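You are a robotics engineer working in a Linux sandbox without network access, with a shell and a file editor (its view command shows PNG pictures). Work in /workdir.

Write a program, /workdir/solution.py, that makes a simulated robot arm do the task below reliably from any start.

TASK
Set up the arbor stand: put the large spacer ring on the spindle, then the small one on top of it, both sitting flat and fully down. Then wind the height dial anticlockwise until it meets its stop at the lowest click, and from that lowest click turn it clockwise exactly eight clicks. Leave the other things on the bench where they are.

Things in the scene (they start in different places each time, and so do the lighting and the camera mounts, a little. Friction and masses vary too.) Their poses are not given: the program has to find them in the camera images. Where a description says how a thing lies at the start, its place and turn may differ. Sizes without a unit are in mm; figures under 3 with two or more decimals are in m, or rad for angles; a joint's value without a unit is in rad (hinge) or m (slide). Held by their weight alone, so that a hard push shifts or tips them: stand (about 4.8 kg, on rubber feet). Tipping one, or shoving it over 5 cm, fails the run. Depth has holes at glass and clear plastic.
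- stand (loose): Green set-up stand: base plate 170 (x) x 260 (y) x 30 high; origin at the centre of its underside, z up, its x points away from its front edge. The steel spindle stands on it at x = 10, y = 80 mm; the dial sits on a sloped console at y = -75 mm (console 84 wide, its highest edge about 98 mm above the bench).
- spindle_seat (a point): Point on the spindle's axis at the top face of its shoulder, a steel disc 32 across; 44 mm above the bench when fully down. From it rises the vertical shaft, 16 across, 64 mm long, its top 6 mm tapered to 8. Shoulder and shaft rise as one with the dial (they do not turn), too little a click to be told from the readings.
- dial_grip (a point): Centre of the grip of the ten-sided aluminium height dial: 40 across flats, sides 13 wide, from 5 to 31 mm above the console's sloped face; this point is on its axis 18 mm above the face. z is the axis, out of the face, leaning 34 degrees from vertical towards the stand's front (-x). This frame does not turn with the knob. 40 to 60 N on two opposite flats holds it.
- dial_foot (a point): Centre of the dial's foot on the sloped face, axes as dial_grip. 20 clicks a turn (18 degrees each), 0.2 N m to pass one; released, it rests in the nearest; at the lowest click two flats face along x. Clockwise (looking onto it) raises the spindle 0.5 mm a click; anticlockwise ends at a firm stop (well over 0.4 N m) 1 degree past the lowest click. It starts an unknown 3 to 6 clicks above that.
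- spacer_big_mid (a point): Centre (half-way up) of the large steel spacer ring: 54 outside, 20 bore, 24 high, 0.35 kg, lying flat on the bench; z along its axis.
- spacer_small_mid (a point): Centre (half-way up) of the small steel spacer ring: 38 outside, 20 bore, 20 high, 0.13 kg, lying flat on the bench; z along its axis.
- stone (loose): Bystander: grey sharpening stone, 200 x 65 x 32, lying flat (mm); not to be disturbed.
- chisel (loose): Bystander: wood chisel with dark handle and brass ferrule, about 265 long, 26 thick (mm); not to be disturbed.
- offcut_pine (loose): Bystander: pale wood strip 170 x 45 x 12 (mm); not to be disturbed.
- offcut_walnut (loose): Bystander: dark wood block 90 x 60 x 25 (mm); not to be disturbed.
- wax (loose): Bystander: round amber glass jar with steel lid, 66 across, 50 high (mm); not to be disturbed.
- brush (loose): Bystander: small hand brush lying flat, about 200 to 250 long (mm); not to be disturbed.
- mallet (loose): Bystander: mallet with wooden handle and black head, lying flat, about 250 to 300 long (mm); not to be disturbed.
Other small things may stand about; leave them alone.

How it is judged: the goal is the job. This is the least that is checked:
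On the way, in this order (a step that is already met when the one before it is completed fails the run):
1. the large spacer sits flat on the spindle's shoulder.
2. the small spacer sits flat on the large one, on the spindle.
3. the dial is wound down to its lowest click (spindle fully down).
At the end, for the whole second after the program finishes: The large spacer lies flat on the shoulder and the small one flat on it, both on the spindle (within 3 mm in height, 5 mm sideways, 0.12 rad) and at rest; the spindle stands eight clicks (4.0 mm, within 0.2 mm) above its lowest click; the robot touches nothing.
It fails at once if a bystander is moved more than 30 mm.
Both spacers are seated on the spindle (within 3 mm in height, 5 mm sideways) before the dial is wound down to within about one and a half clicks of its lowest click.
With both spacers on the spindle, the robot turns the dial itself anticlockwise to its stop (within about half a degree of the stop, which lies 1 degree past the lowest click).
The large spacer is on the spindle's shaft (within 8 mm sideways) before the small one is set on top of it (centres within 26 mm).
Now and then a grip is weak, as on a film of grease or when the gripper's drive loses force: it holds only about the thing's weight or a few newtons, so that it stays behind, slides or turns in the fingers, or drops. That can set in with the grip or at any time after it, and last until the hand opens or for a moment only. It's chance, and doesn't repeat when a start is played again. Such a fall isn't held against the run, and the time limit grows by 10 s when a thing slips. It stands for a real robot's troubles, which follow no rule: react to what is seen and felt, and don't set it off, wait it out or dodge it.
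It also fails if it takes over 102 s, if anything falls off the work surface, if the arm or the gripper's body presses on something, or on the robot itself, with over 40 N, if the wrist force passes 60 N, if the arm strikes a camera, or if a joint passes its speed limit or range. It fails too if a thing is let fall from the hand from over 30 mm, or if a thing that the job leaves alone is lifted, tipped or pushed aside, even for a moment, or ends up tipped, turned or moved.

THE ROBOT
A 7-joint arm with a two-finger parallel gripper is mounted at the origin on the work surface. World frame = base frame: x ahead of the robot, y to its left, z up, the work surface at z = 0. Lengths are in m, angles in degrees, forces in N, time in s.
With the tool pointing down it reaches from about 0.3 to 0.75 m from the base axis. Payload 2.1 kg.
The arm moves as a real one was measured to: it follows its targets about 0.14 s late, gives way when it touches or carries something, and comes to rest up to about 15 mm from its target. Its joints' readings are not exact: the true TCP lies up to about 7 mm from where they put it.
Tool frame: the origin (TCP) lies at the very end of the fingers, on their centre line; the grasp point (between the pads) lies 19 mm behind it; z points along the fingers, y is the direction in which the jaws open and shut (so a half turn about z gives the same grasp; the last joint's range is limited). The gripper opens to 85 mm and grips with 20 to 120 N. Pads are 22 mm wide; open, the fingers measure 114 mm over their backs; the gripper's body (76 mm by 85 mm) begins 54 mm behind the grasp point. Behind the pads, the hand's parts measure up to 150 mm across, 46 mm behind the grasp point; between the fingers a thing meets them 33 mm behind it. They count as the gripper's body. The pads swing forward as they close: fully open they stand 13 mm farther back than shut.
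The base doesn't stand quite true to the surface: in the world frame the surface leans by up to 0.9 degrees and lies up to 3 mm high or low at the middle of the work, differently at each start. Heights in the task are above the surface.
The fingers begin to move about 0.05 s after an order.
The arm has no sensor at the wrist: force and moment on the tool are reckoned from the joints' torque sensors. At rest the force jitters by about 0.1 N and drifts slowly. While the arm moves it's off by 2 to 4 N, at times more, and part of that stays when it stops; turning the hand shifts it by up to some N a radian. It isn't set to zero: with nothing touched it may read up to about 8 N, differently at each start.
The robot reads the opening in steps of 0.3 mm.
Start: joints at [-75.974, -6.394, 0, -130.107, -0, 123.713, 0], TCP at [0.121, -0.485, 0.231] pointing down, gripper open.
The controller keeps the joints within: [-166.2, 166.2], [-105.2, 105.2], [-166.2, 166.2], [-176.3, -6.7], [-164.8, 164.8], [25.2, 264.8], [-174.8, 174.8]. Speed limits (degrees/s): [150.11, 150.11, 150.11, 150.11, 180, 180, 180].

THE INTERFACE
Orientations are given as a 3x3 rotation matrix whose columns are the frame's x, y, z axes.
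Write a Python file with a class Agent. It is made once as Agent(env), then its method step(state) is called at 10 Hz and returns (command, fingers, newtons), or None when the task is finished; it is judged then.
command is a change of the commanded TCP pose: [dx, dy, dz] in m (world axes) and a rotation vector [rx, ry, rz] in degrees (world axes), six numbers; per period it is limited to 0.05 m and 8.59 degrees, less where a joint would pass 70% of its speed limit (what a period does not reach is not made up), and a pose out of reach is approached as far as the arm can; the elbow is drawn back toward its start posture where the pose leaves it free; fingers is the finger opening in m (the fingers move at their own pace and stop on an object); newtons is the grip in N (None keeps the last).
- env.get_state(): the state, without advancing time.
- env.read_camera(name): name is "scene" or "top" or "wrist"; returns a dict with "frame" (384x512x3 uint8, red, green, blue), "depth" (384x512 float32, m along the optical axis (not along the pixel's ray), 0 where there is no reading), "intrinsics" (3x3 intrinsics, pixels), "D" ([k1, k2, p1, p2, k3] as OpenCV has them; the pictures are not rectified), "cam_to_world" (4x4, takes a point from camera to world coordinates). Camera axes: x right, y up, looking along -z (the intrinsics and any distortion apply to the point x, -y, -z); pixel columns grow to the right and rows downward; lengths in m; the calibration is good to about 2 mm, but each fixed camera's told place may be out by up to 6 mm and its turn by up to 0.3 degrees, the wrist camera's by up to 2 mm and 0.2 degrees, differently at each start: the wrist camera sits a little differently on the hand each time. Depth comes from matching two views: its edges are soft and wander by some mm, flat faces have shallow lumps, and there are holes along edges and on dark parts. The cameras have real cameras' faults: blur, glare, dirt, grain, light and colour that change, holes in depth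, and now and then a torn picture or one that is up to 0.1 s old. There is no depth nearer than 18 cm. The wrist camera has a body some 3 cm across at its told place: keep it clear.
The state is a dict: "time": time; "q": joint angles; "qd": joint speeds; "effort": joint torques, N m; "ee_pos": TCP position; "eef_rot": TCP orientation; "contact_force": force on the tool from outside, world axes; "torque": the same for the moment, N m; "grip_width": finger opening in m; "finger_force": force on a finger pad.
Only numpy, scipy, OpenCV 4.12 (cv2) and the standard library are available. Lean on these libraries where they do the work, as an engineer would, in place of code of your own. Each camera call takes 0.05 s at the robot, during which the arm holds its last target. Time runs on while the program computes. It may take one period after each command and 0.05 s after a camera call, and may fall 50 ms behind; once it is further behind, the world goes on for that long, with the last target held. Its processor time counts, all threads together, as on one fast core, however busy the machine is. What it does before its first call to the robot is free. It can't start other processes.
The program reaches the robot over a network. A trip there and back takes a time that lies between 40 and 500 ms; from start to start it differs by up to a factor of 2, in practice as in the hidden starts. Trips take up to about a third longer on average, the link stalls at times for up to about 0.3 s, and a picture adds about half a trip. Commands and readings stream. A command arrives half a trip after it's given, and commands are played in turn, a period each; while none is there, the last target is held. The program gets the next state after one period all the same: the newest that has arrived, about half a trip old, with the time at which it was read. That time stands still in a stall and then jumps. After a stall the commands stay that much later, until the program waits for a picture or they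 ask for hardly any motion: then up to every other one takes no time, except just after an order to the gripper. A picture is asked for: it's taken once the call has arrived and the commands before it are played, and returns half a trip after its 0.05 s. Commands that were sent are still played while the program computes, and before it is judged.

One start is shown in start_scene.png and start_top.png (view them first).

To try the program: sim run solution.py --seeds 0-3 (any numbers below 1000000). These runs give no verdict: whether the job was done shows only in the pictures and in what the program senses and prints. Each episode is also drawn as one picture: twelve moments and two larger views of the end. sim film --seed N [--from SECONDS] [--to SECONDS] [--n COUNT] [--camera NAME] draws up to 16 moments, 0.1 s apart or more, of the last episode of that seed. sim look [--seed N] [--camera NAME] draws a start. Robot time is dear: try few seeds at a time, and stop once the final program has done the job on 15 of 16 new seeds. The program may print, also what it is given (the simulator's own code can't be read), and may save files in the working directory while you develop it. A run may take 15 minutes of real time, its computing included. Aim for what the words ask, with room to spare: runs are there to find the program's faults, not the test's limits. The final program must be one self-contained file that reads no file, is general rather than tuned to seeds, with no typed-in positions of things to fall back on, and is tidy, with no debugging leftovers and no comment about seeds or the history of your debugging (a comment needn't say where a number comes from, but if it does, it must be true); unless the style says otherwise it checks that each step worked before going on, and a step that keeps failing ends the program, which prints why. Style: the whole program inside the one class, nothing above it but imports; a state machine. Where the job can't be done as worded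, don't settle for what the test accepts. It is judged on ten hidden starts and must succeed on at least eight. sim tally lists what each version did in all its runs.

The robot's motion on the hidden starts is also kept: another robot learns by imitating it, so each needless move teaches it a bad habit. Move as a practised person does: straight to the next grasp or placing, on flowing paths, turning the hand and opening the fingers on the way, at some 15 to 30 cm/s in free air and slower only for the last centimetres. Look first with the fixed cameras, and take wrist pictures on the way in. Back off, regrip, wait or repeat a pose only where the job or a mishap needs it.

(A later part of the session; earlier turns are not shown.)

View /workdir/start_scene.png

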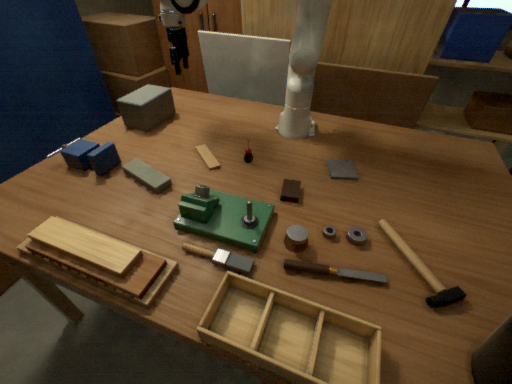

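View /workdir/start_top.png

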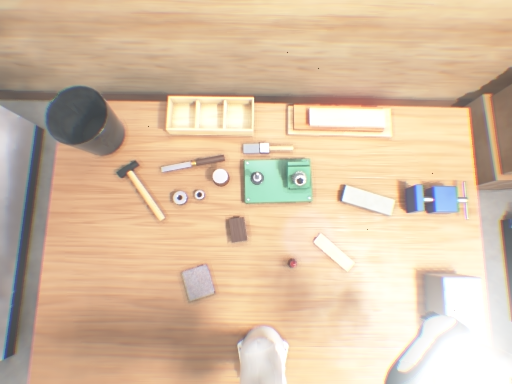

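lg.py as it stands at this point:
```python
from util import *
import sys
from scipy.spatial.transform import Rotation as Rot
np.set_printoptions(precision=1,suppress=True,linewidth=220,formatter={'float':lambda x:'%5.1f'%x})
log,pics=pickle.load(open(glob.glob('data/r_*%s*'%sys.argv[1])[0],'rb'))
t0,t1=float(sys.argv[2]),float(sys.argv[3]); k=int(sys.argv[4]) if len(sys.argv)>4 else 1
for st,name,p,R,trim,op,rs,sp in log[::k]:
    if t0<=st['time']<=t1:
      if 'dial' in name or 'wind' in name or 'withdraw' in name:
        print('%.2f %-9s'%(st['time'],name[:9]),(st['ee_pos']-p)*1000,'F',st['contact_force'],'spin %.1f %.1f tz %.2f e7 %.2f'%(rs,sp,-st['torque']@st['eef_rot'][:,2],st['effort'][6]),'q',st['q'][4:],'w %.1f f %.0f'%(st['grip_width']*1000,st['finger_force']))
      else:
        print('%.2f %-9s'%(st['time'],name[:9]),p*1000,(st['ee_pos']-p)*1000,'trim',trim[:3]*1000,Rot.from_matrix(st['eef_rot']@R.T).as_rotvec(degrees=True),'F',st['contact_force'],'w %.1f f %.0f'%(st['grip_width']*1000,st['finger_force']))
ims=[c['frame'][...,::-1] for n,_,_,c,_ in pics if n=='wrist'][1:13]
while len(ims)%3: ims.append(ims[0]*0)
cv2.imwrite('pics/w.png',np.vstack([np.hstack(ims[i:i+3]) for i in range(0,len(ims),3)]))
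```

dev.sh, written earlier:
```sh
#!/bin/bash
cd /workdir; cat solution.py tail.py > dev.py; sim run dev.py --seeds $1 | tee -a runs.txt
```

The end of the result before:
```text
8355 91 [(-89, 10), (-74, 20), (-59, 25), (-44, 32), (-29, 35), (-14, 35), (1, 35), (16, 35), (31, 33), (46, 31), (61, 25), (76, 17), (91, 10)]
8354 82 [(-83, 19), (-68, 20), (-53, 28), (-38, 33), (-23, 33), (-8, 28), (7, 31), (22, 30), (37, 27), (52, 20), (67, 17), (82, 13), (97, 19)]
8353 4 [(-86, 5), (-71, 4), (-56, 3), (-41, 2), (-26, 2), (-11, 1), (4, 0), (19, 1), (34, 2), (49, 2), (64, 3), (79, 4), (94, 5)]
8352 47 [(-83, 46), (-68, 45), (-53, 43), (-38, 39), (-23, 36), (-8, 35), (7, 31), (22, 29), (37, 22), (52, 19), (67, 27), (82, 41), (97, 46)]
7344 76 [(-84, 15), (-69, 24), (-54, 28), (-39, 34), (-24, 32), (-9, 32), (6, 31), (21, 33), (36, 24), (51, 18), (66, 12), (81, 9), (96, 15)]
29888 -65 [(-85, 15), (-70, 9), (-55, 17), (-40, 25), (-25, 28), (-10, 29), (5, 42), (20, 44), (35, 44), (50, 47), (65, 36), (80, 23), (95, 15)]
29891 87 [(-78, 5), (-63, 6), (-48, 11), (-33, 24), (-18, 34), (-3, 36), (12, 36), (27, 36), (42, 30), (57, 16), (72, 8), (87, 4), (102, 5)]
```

```bash
cd /workdir; F="drawn|spindle n|in hand|dial score|printed|flats 0"
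./dev.sh 27-30 "[('edge',0,0,0,0),('edge',1,0,0,0),('parity',0,0,0,0),('thread_ring',0,3,6,.06)]" | grep -v -E "$F"
```

```text
seed 27: ran (59.15 s, 0.67 s of it while the program computed)
  peaks (forces smoothed over 0.04 s; joint_speed as a share of its limit): {'wrist_N': 12.99, 'joint_speed': 0.69}
      5.4 s  ring score 0.98 moved [-6.   7.  26.4]
     12.3 s  large ring set down, +0.9 mm from the height expected
     14.9 s  ring score 0.95 moved [-3.5 11.5 20.1]
    FORCED edge
     25.7 s  seated? n 0 0.00
     25.7 s  ring score 0.33 moved [14.  -6.  -2.3]
     25.7 s  edge 0.89 1.20 1.76 -19 [317.8 395.9  23.1]
     25.7 s  the small ring stands on its edge -> lay_ring
     35.3 s  ring score 0.97 moved [ 3.5 -1.5 19.8]
     39.8 s  seated? n 3145 0.90
     42.3 s  small ring set down, +0.9 mm from the height expected
     44.8 s  seated? n 825 0.93
     52.4 s  stop felt after 6 clicks (0.83 N m) 2.1
     56.0 s  turned 7.9 clicks clockwise
     57.5 s  done
    data/r_28925_13474.pkl
seed 28: ran (43.45 s, 0.73 s of it while the program computed)
  peaks (forces smoothed over 0.04 s; joint_speed as a share of its limit): {'wrist_N': 10.89, 'joint_speed': 0.69}
      5.2 s  ring score 0.97 moved [ 0.3 -1.3 25.5]
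    FORCED ('thread_ring', 0, 3, 6, 0.06) [0.6 0.  0.1]
     10.0 s  the large ring slipped from the fingers -> search_below
     11.2 s  seated? n 46 0.17
     11.2 s  ring score 0.94 moved [  61.    69.  -119.9]
     13.3 s  ring score 0.97 moved [-0.   0.  24.1]
     19.9 s  large ring set down, -0.3 mm from the height expected
     22.6 s  ring score 0.93 moved [ 6.6  0.2 19.8]
     26.7 s  seated? n 3079 0.92
     28.9 s  small ring set down, -0.3 mm from the height expected
     31.4 s  seated? n 918 0.82
     36.9 s  stop felt after 3 clicks (0.84 N m) 2.4
     40.5 s  turned 7.9 clicks clockwise
     41.9 s  done
    data/r_28884_13477.pkl
seed 29: ran (44.97 s, 0.28 s of it while the program computed)
  peaks (forces smoothed over 0.04 s; joint_speed as a share of its limit): {'wrist_N': 14.14, 'joint_speed': 0.7}
      5.3 s  ring score 0.97 moved [ 0.1  5.3 28.1]
     12.5 s  large ring set down, +0.8 mm from the height expected
     14.9 s  ring score 0.94 moved [ 1.5  6.5 20.7]
     17.5 s  the small ring slipped from the fingers -> reach_ring
     18.4 s  ring score 0.96 moved [ 0.5  0.5 20. ]
     22.3 s  seated? n 3395 0.93
     24.9 s  small ring set down, +0.9 mm from the height expected
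     27.6 s  seated? n 553 0.97
    FORCED parity
     32.3 s  the fingers missed the dial's flats -> grip_dial
     37.9 s  stop felt after 5 clicks (0.91 N m) 1.4
     41.6 s  turned 8.0 clicks clockwise
     43.2 s  done
    data/r_28895_13475.pkl
seed 30: ran (54.55 s, 0.75 s of it while the program computed)
  peaks (forces smoothed over 0.04 s; joint_speed as a share of its limit): {'wrist_N': 13.23, 'joint_speed': 0.57}
      4.7 s  ring score 0.96 moved [ 6.   7.  36.9]
    FORCED edge
     12.2 s  seated? n 0 0.00
     12.2 s  ring score 0.28 moved [ 1.2 -5.2 17.3]
     12.2 s  edge 0.86 1.56 2.13 -20 [322.9 391.2  24.2]
     12.2 s  the large ring stands on its edge -> lay_ring
     20.6 s  ring score 0.95 moved [-1.6 -1.6 24.1]
     27.1 s  large ring set down, +0.1 mm from the height expected
     30.2 s  ring score 0.96 moved [ 2.8  7.2 19.6]
     32.6 s  the small ring slipped from the fingers -> reach_ring
     33.5 s  ring score 0.90 moved [ 6.5 -2.5 20.1]
     38.1 s  seated? n 2749 0.97
     40.9 s  small ring set down, -0.1 mm from the height expected
     43.9 s  seated? n 917 0.73
     48.3 s  stop felt after 4 clicks (0.88 N m) 2.3
     51.8 s  turned 7.9 clicks clockwise
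     53.0 s  done
    data/r_28947_13479.pkl
4 run
```

```bash
cd /workdir; python3 lg.py 13475 16.4 17.6 | cut -c1-200; python3 lg.py 13479 31.6 32.7; cat solution.py | sed -n 1,420p
```

```text
16.50 grip_ring [511.7 240.3   6.0] [  0.8   0.1   1.3] trim [  5.1   2.3   1.0] [  0.1   0.1   0.1] F [ -9.5   4.4   0.6] w 55.4 f 0
16.60 grip_ring [511.7 240.3   6.0] [  0.7   0.5   1.3] trim [  5.1   2.3   1.0] [  0.1   0.1   0.1] F [ -8.9   3.3  -0.0] w 41.0 f 0
16.70 grip_ring [511.7 240.3   6.0] [  1.5   1.0   2.1] trim [  5.1   2.3   1.0] [  0.1  -0.1   0.2] F [ -9.8   2.6  -1.8] w 36.3 f 45
16.80 carry_rin [511.7 240.3   8.7] [  1.4   0.9  -0.9] trim [  5.1   2.3   1.0] [  0.0  -0.1   0.2] F [-10.2   2.0   1.5] w 36.3 f 45
16.90 carry_rin [511.7 240.3  16.8] [  1.4   0.9  -9.0] trim [  5.1   2.3   1.0] [ -0.0  -0.1   0.2] F [ -9.7   2.3   0.0] w 36.0 f 15
17.00 carry_rin [511.7 240.3  30.2] [  1.4   0.8 -22.6] trim [  5.1   2.3   1.0] [ -0.0  -0.1   0.2] F [ -9.0   2.9  -0.1] w 36.3 f 4
17.10 carry_rin [511.7 240.3  49.1] [  1.4   0.8 -41.4] trim [  4.1   1.8   0.8] [ -0.1  -0.1   0.2] F [ -9.0   2.5  -0.2] w 36.3 f 4
17.20 carry_rin [511.7 240.0  73.3] [  2.5   1.4 -64.8] trim [  3.3   1.5   0.6] [ -0.0  -0.2   0.2] F [ -9.6   1.7  -1.1] w 36.3 f 4
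17.30 carry_rin [512.4 235.2  99.3] [  4.0   6.7 -86.7] trim [  2.6   1.2   0.5] [ -0.0  -0.3   0.2] F [ -9.6   2.8  -3.4] w 36.3 f 3
17.40 carry_rin [514.0 224.4 120.2] [  4.3  17.9 -96.7] trim [  2.1   0.9   0.4] [ -0.1  -0.3   0.1] F [ -9.7   3.7  -3.8] w 31.9 f 0
17.49 reach_rin [513.8 225.3 118.3] [  6.1  16.8 -77.4] trim [  2.1   0.9   0.4] [ -0.3  -0.3   0.1] F [-10.1   3.4  -4.1] w 17.1 f 0
17.59 reach_rin [513.5 227.9 112.6] [  8.0  12.7 -46.4] trim [  2.1   0.9   0.4] [ -0.6  -0.3  -0.1] F [ -8.6   3.9  -4.1] w 1.3 f 0
31.61 grip_ring [429.1 373.1   3.4] [  0.9  -0.4   1.8] trim [  4.3   4.2   1.2] [  0.1   0.2   0.1] F [  1.1  -5.9   5.3] w 58.1 f 0
31.71 grip_ring [429.1 373.1   3.4] [  0.9   0.0   1.4] trim [  4.3   4.2   1.2] [  0.0   0.1   0.1] F [  0.6  -6.0   4.7] w 51.1 f 0
31.81 grip_ring [429.1 373.1   3.4] [  1.0   0.4   1.6] trim [  4.3   4.2   1.2] [ -0.0  -0.0   0.2] F [ -4.1  -9.5  20.6] w 36.6 f 44
31.91 carry_rin [429.1 373.1   6.2] [  1.7   0.7  -0.8] trim [  4.3   4.2   1.2] [ -0.0  -0.2   0.2] F [ -1.7  -5.4   5.1] w 36.3 f 45
32.01 carry_rin [429.1 373.1  14.5] [  1.8   0.7  -9.2] trim [  4.3   4.2   1.2] [ -0.1  -0.2   0.3] F [ -1.6  -5.6   5.1] w 36.3 f 45
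32.11 carry_rin [429.1 373.1  28.4] [  2.0   0.8 -23.1] trim [  4.3   4.2   1.2] [ -0.2  -0.3   0.3] F [ -1.4  -5.4   3.9] w 36.3 f 45
32.21 carry_rin [429.1 373.1  47.9] [  2.3   0.8 -42.4] trim [  3.4   3.4   1.0] [ -0.2  -0.3   0.3] F [ -1.1  -5.7   1.9] w 36.3 f 45
32.31 carry_rin [429.2 372.8  72.9] [  3.6   1.8 -66.1] trim [  2.7   2.7   0.8] [ -0.1  -0.5   0.3] F [ -0.3  -5.6   1.5] w 35.3 f 38
32.41 carry_rin [430.8 367.9  99.1] [  3.8   7.2 -86.8] trim [  2.2   2.1   0.6] [ -0.2  -0.6   0.3] F [ -0.7  -5.2  -1.2] w 36.0 f 17
32.51 carry_rin [434.3 357.2 119.6] [  2.2  17.9 -93.9] trim [  1.8   1.7   0.5] [ -0.5  -0.6   0.0] F [ -0.2  -5.3  -0.3] w 36.0 f 12
32.61 reach_rin [434.0 358.1 117.5] [  4.8  16.9 -69.5] trim [  1.8   1.7   0.5] [ -0.6  -0.6  -0.4] F [  1.6  -5.6   1.8] w 24.2 f 0
from collections import deque
from functools import cache
from itertools import product
from types import SimpleNamespace

import cv2
import numpy as np
from scipy.optimize import least_squares
from scipy.spatial.transform import Rotation


class Agent:
    """Stacks both spacers on the spindle, then sets the height dial to eight clicks.

    A state machine: each state is a generator method that yields once per control
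    period and returns the name of the next state (None ends the program).

        survey -> reach_ring -> grip_ring -> carry_ring -> thread_ring   (once per ring)
               -> reach_dial -> grip_dial -> wind_down -> wind_up -> withdraw

    Mishaps lead through search_below, search_bench, lay_ring and regrip_dial.
    The states move a reference pose, and step() turns that into commands.
    Lengths are in m, angles in degrees; heights are above the bench.
    """

    PERIOD = 0.1
    UP = np.array([0.0, 0.0, 1.0])
    HAND_DOWN = Rotation.from_euler("x", 180, degrees=True)

    # The stand, in its own frame.
    PLATE_SIZE = (0.170, 0.260)
    PLATE_TOP = 0.030
    SPINDLE = np.array([0.010, 0.080, 0.0])
    SEAT = 0.046                    # the shoulder's height with the dial 3 to 6 clicks up
    SHAFT_TOP = SEAT + 0.064
    BORE_RADIUS = 0.010
    DIAL_FOOT = np.array([0.0, -0.075, 0.073])
    DIAL_LEAN = Rotation.from_euler("y", -34, degrees=True)
    DIAL_TOP = 0.031
    DIAL_WIDTH = 0.040
    CLICK = 18.0
    FLAT = 36.0
    CLICKS_WANTED = 8

    # How the hand works.
    FREE_SPEED = 0.28
    SLOW_SPEED = 0.04
    ACCELERATION = 0.6
    TURN_SPEED = 60.0
    WIND_SPEED = 50.0
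    RING_GRIP = 45.0
    DIAL_GRIP = 60.0
    FINGER_GAP = 0.010              # on each side of a ring when the hand is open
    DIAL_OPENING = 0.076
    RING_GRIP_HEIGHT = 0.005        # TCP above the ring's underside
    DIAL_GRIP_HEIGHT = 0.009        # TCP above the console's face
    RING_VIEW_HEIGHT = 0.085
    SPINDLE_VIEW_HEIGHT = 0.150
    DIAL_VIEW_HEIGHT = 0.095
    TRAVEL_HEIGHT = 0.165
    STOP_TORQUE = 0.75              # N m more than plain winding takes
    STOP_OVERTRAVEL = 2.7           # of the hand past the lowest click: 1 degree, and the pads' give
    MAX_TRIES = 4

    def __init__(self, env):
        self.env = env
        self.rings = [
            SimpleNamespace(name="large", radius=0.027, height=0.024, seat=self.SEAT, seen_seated=False),
            SimpleNamespace(name="small", radius=0.019, height=0.020, seat=self.SEAT + 0.024, seen_seated=False),
        ]
        self.seated = 0             # how many rings are on the spindle
        self.ref_spin = 0.0
        self.fewest_clicks = 3      # the dial is at least this far above its lowest click
        self.ruled_out = []         # places where the fixed cameras wrongly saw a ring
        self.failures = {}
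        self.ray_tables = {}
        self.task = None
        self.opening, self.newtons = 0.085, self.RING_GRIP
        self.trim = np.zeros(6)     # added to the reference: position, rotation vector (rad)
        self.trimming = False
        self.last_error = 0.0
        self.trail = deque(maxlen=8)
        self.readings = deque(maxlen=2)

    # ------------------------------------------------------------------ state machine

    def step(self, state):
        self.read(state)
        if self.task is None:
            self.ref_pos = self.sent_pos = self.pos
            self.ref_rot = self.sent_rot = self.rot
            self.task = self.survey()
        while True:
            try:
                next(self.task)
                return self.command(), self.opening, self.newtons
            except StopIteration as finished:
                if finished.value is None:
                    return None
                self.trimming = False
                self.task = getattr(self, finished.value)()

    def report(self, text):
        print(f"{self.state['time']:5.1f} s  {text}")

    def give_up(self, reason):
        self.report(f"GIVING UP: {reason}")

    def retry(self, next_state, reason):
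        """The name of the state that mends a failed step, or None if it keeps failing."""
        self.failures[reason] = self.failures.get(reason, 0) + 1
        if self.failures[reason] > self.MAX_TRIES:
            return self.give_up(f"{reason}, again and again")
        self.report(f"{reason} -> {next_state}")
        return next_state

    @property
    def ring(self):
        """The ring that is to go on next."""
        return self.rings[self.seated]

    # ------------------------------------------------------------------ states: the rings

    def survey(self):
        """Find the stand and the rings with the fixed cameras."""
        mount = np.array(self.env.read_camera("wrist")["cam_to_world"])
        self.tcp_in_camera = mount[:3, :3].T @ (self.pos - mount[:3, 3])
        self.hand_in_camera = Rotation.from_matrix(mount[:3, :3]).inv() * self.rot
        for _ in range(self.MAX_TRIES):
            views = [self.look("top"), self.look("scene")]
            if any(map(self.find_stand, views)) and self.find_rings(views):
                for ring in self.rings:
                    ring.home, ring.home_yaw = ring.base, self.clear_yaw(ring)
                return "reach_ring"
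            yield
        return self.give_up("cannot see the stand and both rings")

    def reach_ring(self):
        """Go above the ring and measure its place with the wrist camera."""
        ring = self.ring
        self.yaw = self.clear_yaw(ring)
        yield from self.travel(self.route_to(ring.base + self.UP * self.RING_VIEW_HEIGHT),
                               self.upright(self.yaw, self.UP), opening=self.opening_for(ring))
        at_home = ring.base is ring.home
        if (yield from self.see(lambda view: self.locate_ring(view, ring, reach=0.03), tries=2)):
            if at_home:
                # Most of the height correction is the fixed camera's error, so it applies to the rest too.
                rise = self.UP * (ring.base - ring.home)[2]
                ring.home = ring.base
                if ring is self.rings[0]:
                    self.spindle, self.dial_foot = self.spindle + rise, self.dial_foot + rise
                    self.rings[1].home = self.rings[1].base = self.rings[1].base + rise
            return "grip_ring"
        self.ruled_out.append(ring.base[:2])
        self.last_seen = ring.base
        return self.retry("search_below", f"the {ring.name} ring is not where it was seen")

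    def grip_ring(self):
        """Go down round the ring and grip it across its diameter."""
        ring = self.ring
        yield from self.take(ring, ring.base + ring.axis * self.RING_GRIP_HEIGHT, ring.axis)
        if not self.holds(ring):
            return self.lost(ring)
        self.held_at = self.rot.inv().apply(ring.base - self.pos) * [1, 0, 1]
        self.held_tilt = 0.0
        return "carry_ring"

    def carry_ring(self):
        """Bring the ring to just short of the spindle, where it doesn't hide it, and look at both."""
        ring = self.ring
        self.yaw = np.clip(self.yaw, 0, 45)
        hand = self.upright(self.yaw, self.stand_up)
        side = np.copysign(0.04, hand.inv().apply(self.ref_pos - self.spindle)[1])
        above = self.spindle + self.stand_up * self.SPINDLE_VIEW_HEIGHT + hand.apply([0.008, side, 0])
        lift = np.r_[self.ref_pos[:2], above[2] - 0.01]
        yield from self.travel([lift, above], hand, blend=0.08, abort=lambda: not self.holds(ring))
        if not self.holds(ring):
            return self.lost(ring)
        view = yield from self.see(lambda view: self.locate_spindle(view) and all(
            self.is_seated(view, below) for below in self.rings[:self.seated]))
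        if not view:
            return self.give_up(f"the spindle is not seen ready for the {ring.name} ring")
        self.locate_in_hand(view, ring)
        return "thread_ring"

    def thread_ring(self):
        """Lower the ring down the shaft until it is felt to rest, and let go."""
        ring, up = self.ring, self.stand_up
        hand = self.upright(self.yaw, up) * Rotation.from_euler("y", -self.held_tilt, degrees=True)
        seat = self.spindle + up * ring.seat - hand.apply(self.held_at)
        shaft = self.SHAFT_TOP - ring.seat
        free_force = self.force

        def push():
            return (self.force - free_force) @ up

        def upset():
            return not self.holds(ring) or push() > 10

        self.trimming = True
        yield from self.travel([seat + up * (shaft + 0.03), seat + up * (shaft + 0.006)], hand,
                               speed=0.15, blend=0.02, abort=upset)
        yield from self.settle(0.0035, along=up, abort=upset)
        self.trimming = False
        if not upset():
            free_force = self.force
        for _ in range(60):
            gap = (self.pos - seat) @ up
            if upset() or (gap < 0.006 and push() > 4) or gap < -0.004:
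                break
            speed = np.interp((self.ref_pos - seat) @ up, [0.002, 0.018, shaft - 0.014, shaft - 0.006],
                              [0.018, 0.08, 0.08, 0.05])
            self.ref_pos = self.ref_pos - up * speed * self.PERIOD * self.fresh
            yield
        if not self.holds(ring):
            return self.lost(ring)
        if gap > 0.015:
            return self.retry("carry_ring", f"the {ring.name} ring caught on the spindle")
        self.report(f"{ring.name} ring set down, {gap * 1000:+.1f} mm from the height expected")
        yield from self.release(self.opening_for(ring))
        return self.ring_done()

    def search_below(self):
        """Look down on where the ring was lost: it may even have fallen onto the spindle."""
        ring = self.ring
        yield from self.release(self.opening_for(ring))
        hand = self.upright(self.yaw, self.UP)
        above = np.r_[self.last_seen[:2], self.TRAVEL_HEIGHT] + hand.apply([0.02, 0, 0])
        yield from self.travel([np.r_[self.ref_pos[:2], above[2]], above], hand, blend=0.03)
        ring.base = self.last_seen
        for _ in range(2):
            view = yield from self.still_view()
            if self.is_seated(view, ring):
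                return self.ring_done()
            if self.locate_ring(view, ring, reach=0.2):
                ring.neighbours = np.vstack([self.neighbours(view, ring), self.neighbours(self.overview, ring)])
                return "reach_ring"
            if self.locate_on_edge(view, ring, reach=0.2):
                return self.retry("lay_ring", f"the {ring.name} ring stands on its edge")
        return self.retry("search_bench", f"the {ring.name} ring is not below the hand")

    def search_bench(self):
        """Swing the arm out of the fixed cameras' way and search the whole bench."""
        aside = Rotation.from_euler("z", -35, degrees=True).apply(self.spindle * [1, 1, 0])
        yield from self.travel([aside * 0.45 / np.linalg.norm(aside) + self.UP * 0.25], self.ref_rot)
        yield from self.slow_down()
        if self.find_rings([self.look("top"), self.look("scene")]):
            return "reach_ring"
        return self.give_up(f"the {self.ring.name} ring is not to be seen lying flat")

    def lay_ring(self):
        """Pick up a ring that stands on its edge, and tip it over where it lay at first."""
        ring = self.ring
        depth = 0.008               # of the TCP beyond the ring's centre
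        grasp = ring.base + self.UP * (ring.radius - depth)
        yield from self.travel(self.route_to(grasp + self.UP * 0.09), self.upright(self.yaw, self.UP))
        yield from self.take(ring, grasp, self.UP)
        self.yaw = ring.home_yaw
        lean = np.radians(38)
        hand = self.upright(self.yaw, self.UP) * Rotation.from_euler("y", -lean)
        height = ring.radius * np.cos(lean) + ring.height / 2 * np.sin(lean) + 0.004
        centre = ring.home + self.upright(self.yaw, self.UP).apply([-0.015, 0, -height])
        place = centre + hand.apply([0, 0, depth])
        yield from self.travel(self.route_to(place + self.UP * 0.07), hand, abort=lambda: not self.holds(ring))
        if not self.holds(ring):
            return self.lost(ring)
        yield from self.lower_to(place, hand)
        yield from self.release(self.opening_for(ring))
        ring.base = ring.home
        ring.neighbours = self.neighbours(self.overview, ring)
        return "reach_ring"

    def take(self, ring, grasp, up):
        yield from self.lower_to(grasp, self.upright(self.yaw, up))
        yield from self.grip(self.RING_GRIP, 2 * ring.radius)

    def lost(self, ring):
        reason = f"the {ring.name} ring slipped from the fingers"
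        self.last_seen = self.pos
        if np.linalg.norm((self.pos - ring.base)[:2]) < 0.015:
            self.opening = self.opening_for(ring)
            return self.retry("reach_ring", reason)
        return self.retry("search_below", reason)

    def ring_done(self):
        self.seated += 1
        return "reach_ring" if self.seated < len(self.rings) else "reach_dial"

    # ------------------------------------------------------------------ states: the dial
    # "Spin" is the hand's anticlockwise turn about the dial's axis. The jaws meet two flats
    # at spins of 18 (mod 36) on even clicks, the lowest included, and at 0 (mod 36) on odd ones.

    def reach_dial(self):
        """Go in front of the dial; check the stack and measure the dial on the way in."""
        ahead = self.dial_rot.apply([1, 0, 0])
        skew = np.degrees(np.arctan2(np.cross(self.dial_foot, ahead)[2], self.dial_foot[:2] @ ahead[:2]))
        hand = self.on_dial(np.clip(-4 * skew, -self.FLAT, 0))
        above = self.dial_foot + self.dial_rot.apply([0, 0.025, self.DIAL_VIEW_HEIGHT])
        lift = np.r_[self.ref_pos[:2], max(above[2], self.ref_pos[2])]
        yield from self.travel([lift, above], hand, blend=0.03, turn_speed=45, opening=self.DIAL_OPENING)
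        view = yield from self.see(self.locate_dial)
        if not view:
            return self.give_up("cannot see the dial")
        if not self.is_seated(view, self.rings[-1]):
            self.seated -= 1
            self.last_seen = self.spindle
            return self.retry("search_below", "the small ring is not seen on the large one")
        self.flats, _ = self.see_flats(view)
        return "grip_dial"

    def grip_dial(self):
        """Grip two flats, with room in the last joint for all the winding."""
        grasp = self.dial_point(self.DIAL_GRIP_HEIGHT)
        distance = np.linalg.norm(grasp - self.ref_pos)
        *_, forearm_joint, wrist_joint, last_joint = self.state["q"]
        if distance > 0.05 and abs(forearm_joint) > 30:
            # With the wrist nearly straight the forearm rolls on the way in, and the last joint turns back.
            rolled = np.copysign(np.interp(wrist_joint, [160, 182], [60, 118]), forearm_joint)
            last_joint -= rolled - forearm_joint
        lowest_joint = self.CLICK * max(self.fewest_clicks, 2) - 87
        wanted = self.spin() + last_joint - np.clip(last_joint, lowest_joint, lowest_joint + 84)
        self.ref_spin = self.flats + self.FLAT * round((wanted - self.flats) / self.FLAT)
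        self.trimming = True
        if distance > 0.05:
            yield from self.travel([self.dial_point(0.055), grasp], self.on_dial(self.ref_spin), creep=0.012)
        else:
            yield from self.wind(self.ref_spin, start=self.spin())
        yield from self.settle(0.004)
        yield from self.grip(self.DIAL_GRIP, self.DIAL_WIDTH)
        self.gripped = self.state
        # The pads give a little: flats read about 38.5 mm and corners 39.3 mm.
        if not 0.035 < self.state["grip_width"] < 0.0391:
            yield from self.release(self.DIAL_WIDTH + self.FINGER_GAP)
            self.flats += self.CLICK
            return self.retry("grip_dial", "the fingers missed the dial's flats")
        return "wind_down"

    def wind_down(self):
        """Wind anticlockwise, easing off wherever the lowest click can be, until the stop is felt."""
        start = self.ref_spin
        first = start + self.CLICK * self.fewest_clicks
        self.lowest = self.CLICK + self.FLAT * np.ceil((first - self.CLICK - 1) / self.FLAT)
        self.fewest_clicks = 0
        winding = deque([self.twist()], maxlen=6)
        while self.state["q"][6] - (self.lowest - self.spin()) > -180:
            for _ in self.wind(self.lowest + 6, creep=self.lowest + 20):
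                beyond = self.spin() - self.lowest
                resistance = self.twist() - np.median(winding)
                if self.dial_slips():
                    return self.retry("regrip_dial", "the dial slipped in the fingers")
                if resistance > self.STOP_TORQUE and abs(beyond) < 8 and self.speed() < 0.012:
                    self.report(f"stop felt after {(self.lowest - start) / self.CLICK:.0f} clicks"
                                f" ({resistance:.2f} N m) {beyond:.1f}")
                    self.lowest += (beyond - self.STOP_OVERTRAVEL) / 2
                    return "wind_up"
                if resistance > 1.6 * self.STOP_TORQUE and beyond < -8:
                    return self.retry("regrip_dial", "the dial resisted between its possible stops")
                if beyond > (4.5 if resistance < self.STOP_TORQUE / 2 else 8):
                    break
                if self.fresh and beyond < -3:
                    winding.append(self.twist())
                self.give_way()
                yield
            self.lowest += self.FLAT
        return self.retry("regrip_dial", "the last joint ran out before the stop was felt")

    def wind_up(self):
        """Turn eight clicks clockwise, by the hand's measured turn. A slip loses the count."""
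        goal = self.lowest - self.CLICK * self.CLICKS_WANTED
        for _ in self.wind(goal - 1.5, creep=goal - 12):
            if self.dial_slips():
                self.fewest_clicks = max(0, int((self.lowest - self.spin()) // self.CLICK) - 2)
                return self.retry("regrip_dial", "the dial slipped in the fingers")
            if self.spin() < goal + 2.5:
                break
            self.give_way()
            yield
        self.fewest_clicks = self.CLICKS_WANTED - 2
        if abs(self.spin() - goal) > 5:
            return self.retry("regrip_dial", "the hand did not reach the eighth click")
        self.report(f"turned {(self.lowest - self.spin()) / self.CLICK:.1f} clicks clockwise")
        yield from self.release(self.DIAL_OPENING)
        return "withdraw"

    def regrip_dial(self):
        """Let go and see how the dial has come to rest, in order to start again from the stop."""
        yield from self.release(self.DIAL_WIDTH + 2 * self.FINGER_GAP)
        self.flats, _ = self.see_flats((yield from self.still_view()))
        return "grip_dial"

    def withdraw(self):
        """Back off, and check that the dial rests on an even click."""
        yield from self.travel([self.dial_point(0.075)], self.ref_rot, speed=0.15)
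        view = yield from self.see(self.locate_dial, tries=2)
        self.flats, clear = self.see_flats(view) if view else (self.CLICK, False)
        if clear and self.flats != self.CLICK:
            return self.retry("grip_dial", "the dial rests on an odd click")
        self.report("done" if clear else "done (the last picture of the dial was unclear)")
        return None

    # ------------------------------------------------------------------ the arm

    def read(self, state):
        self.fresh = not self.readings or state["time"] > self.readings[-1]["time"]
        if self.fresh:
            self.readings.append(state)
        self.state = state
        self.pos = np.array(state["ee_pos"])
        self.rot = Rotation.from_matrix(state["eef_rot"])
        self.force = np.array(state["contact_force"])

    def command(self):
        """The change of commanded pose that follows the reference.

        On final approaches a PI trim cancels the error that joint friction and load leave.
        """
        self.trail.append((self.ref_pos, self.ref_rot))
        if not self.trimming:
            self.last_error = 0.0
        elif self.fresh:
```

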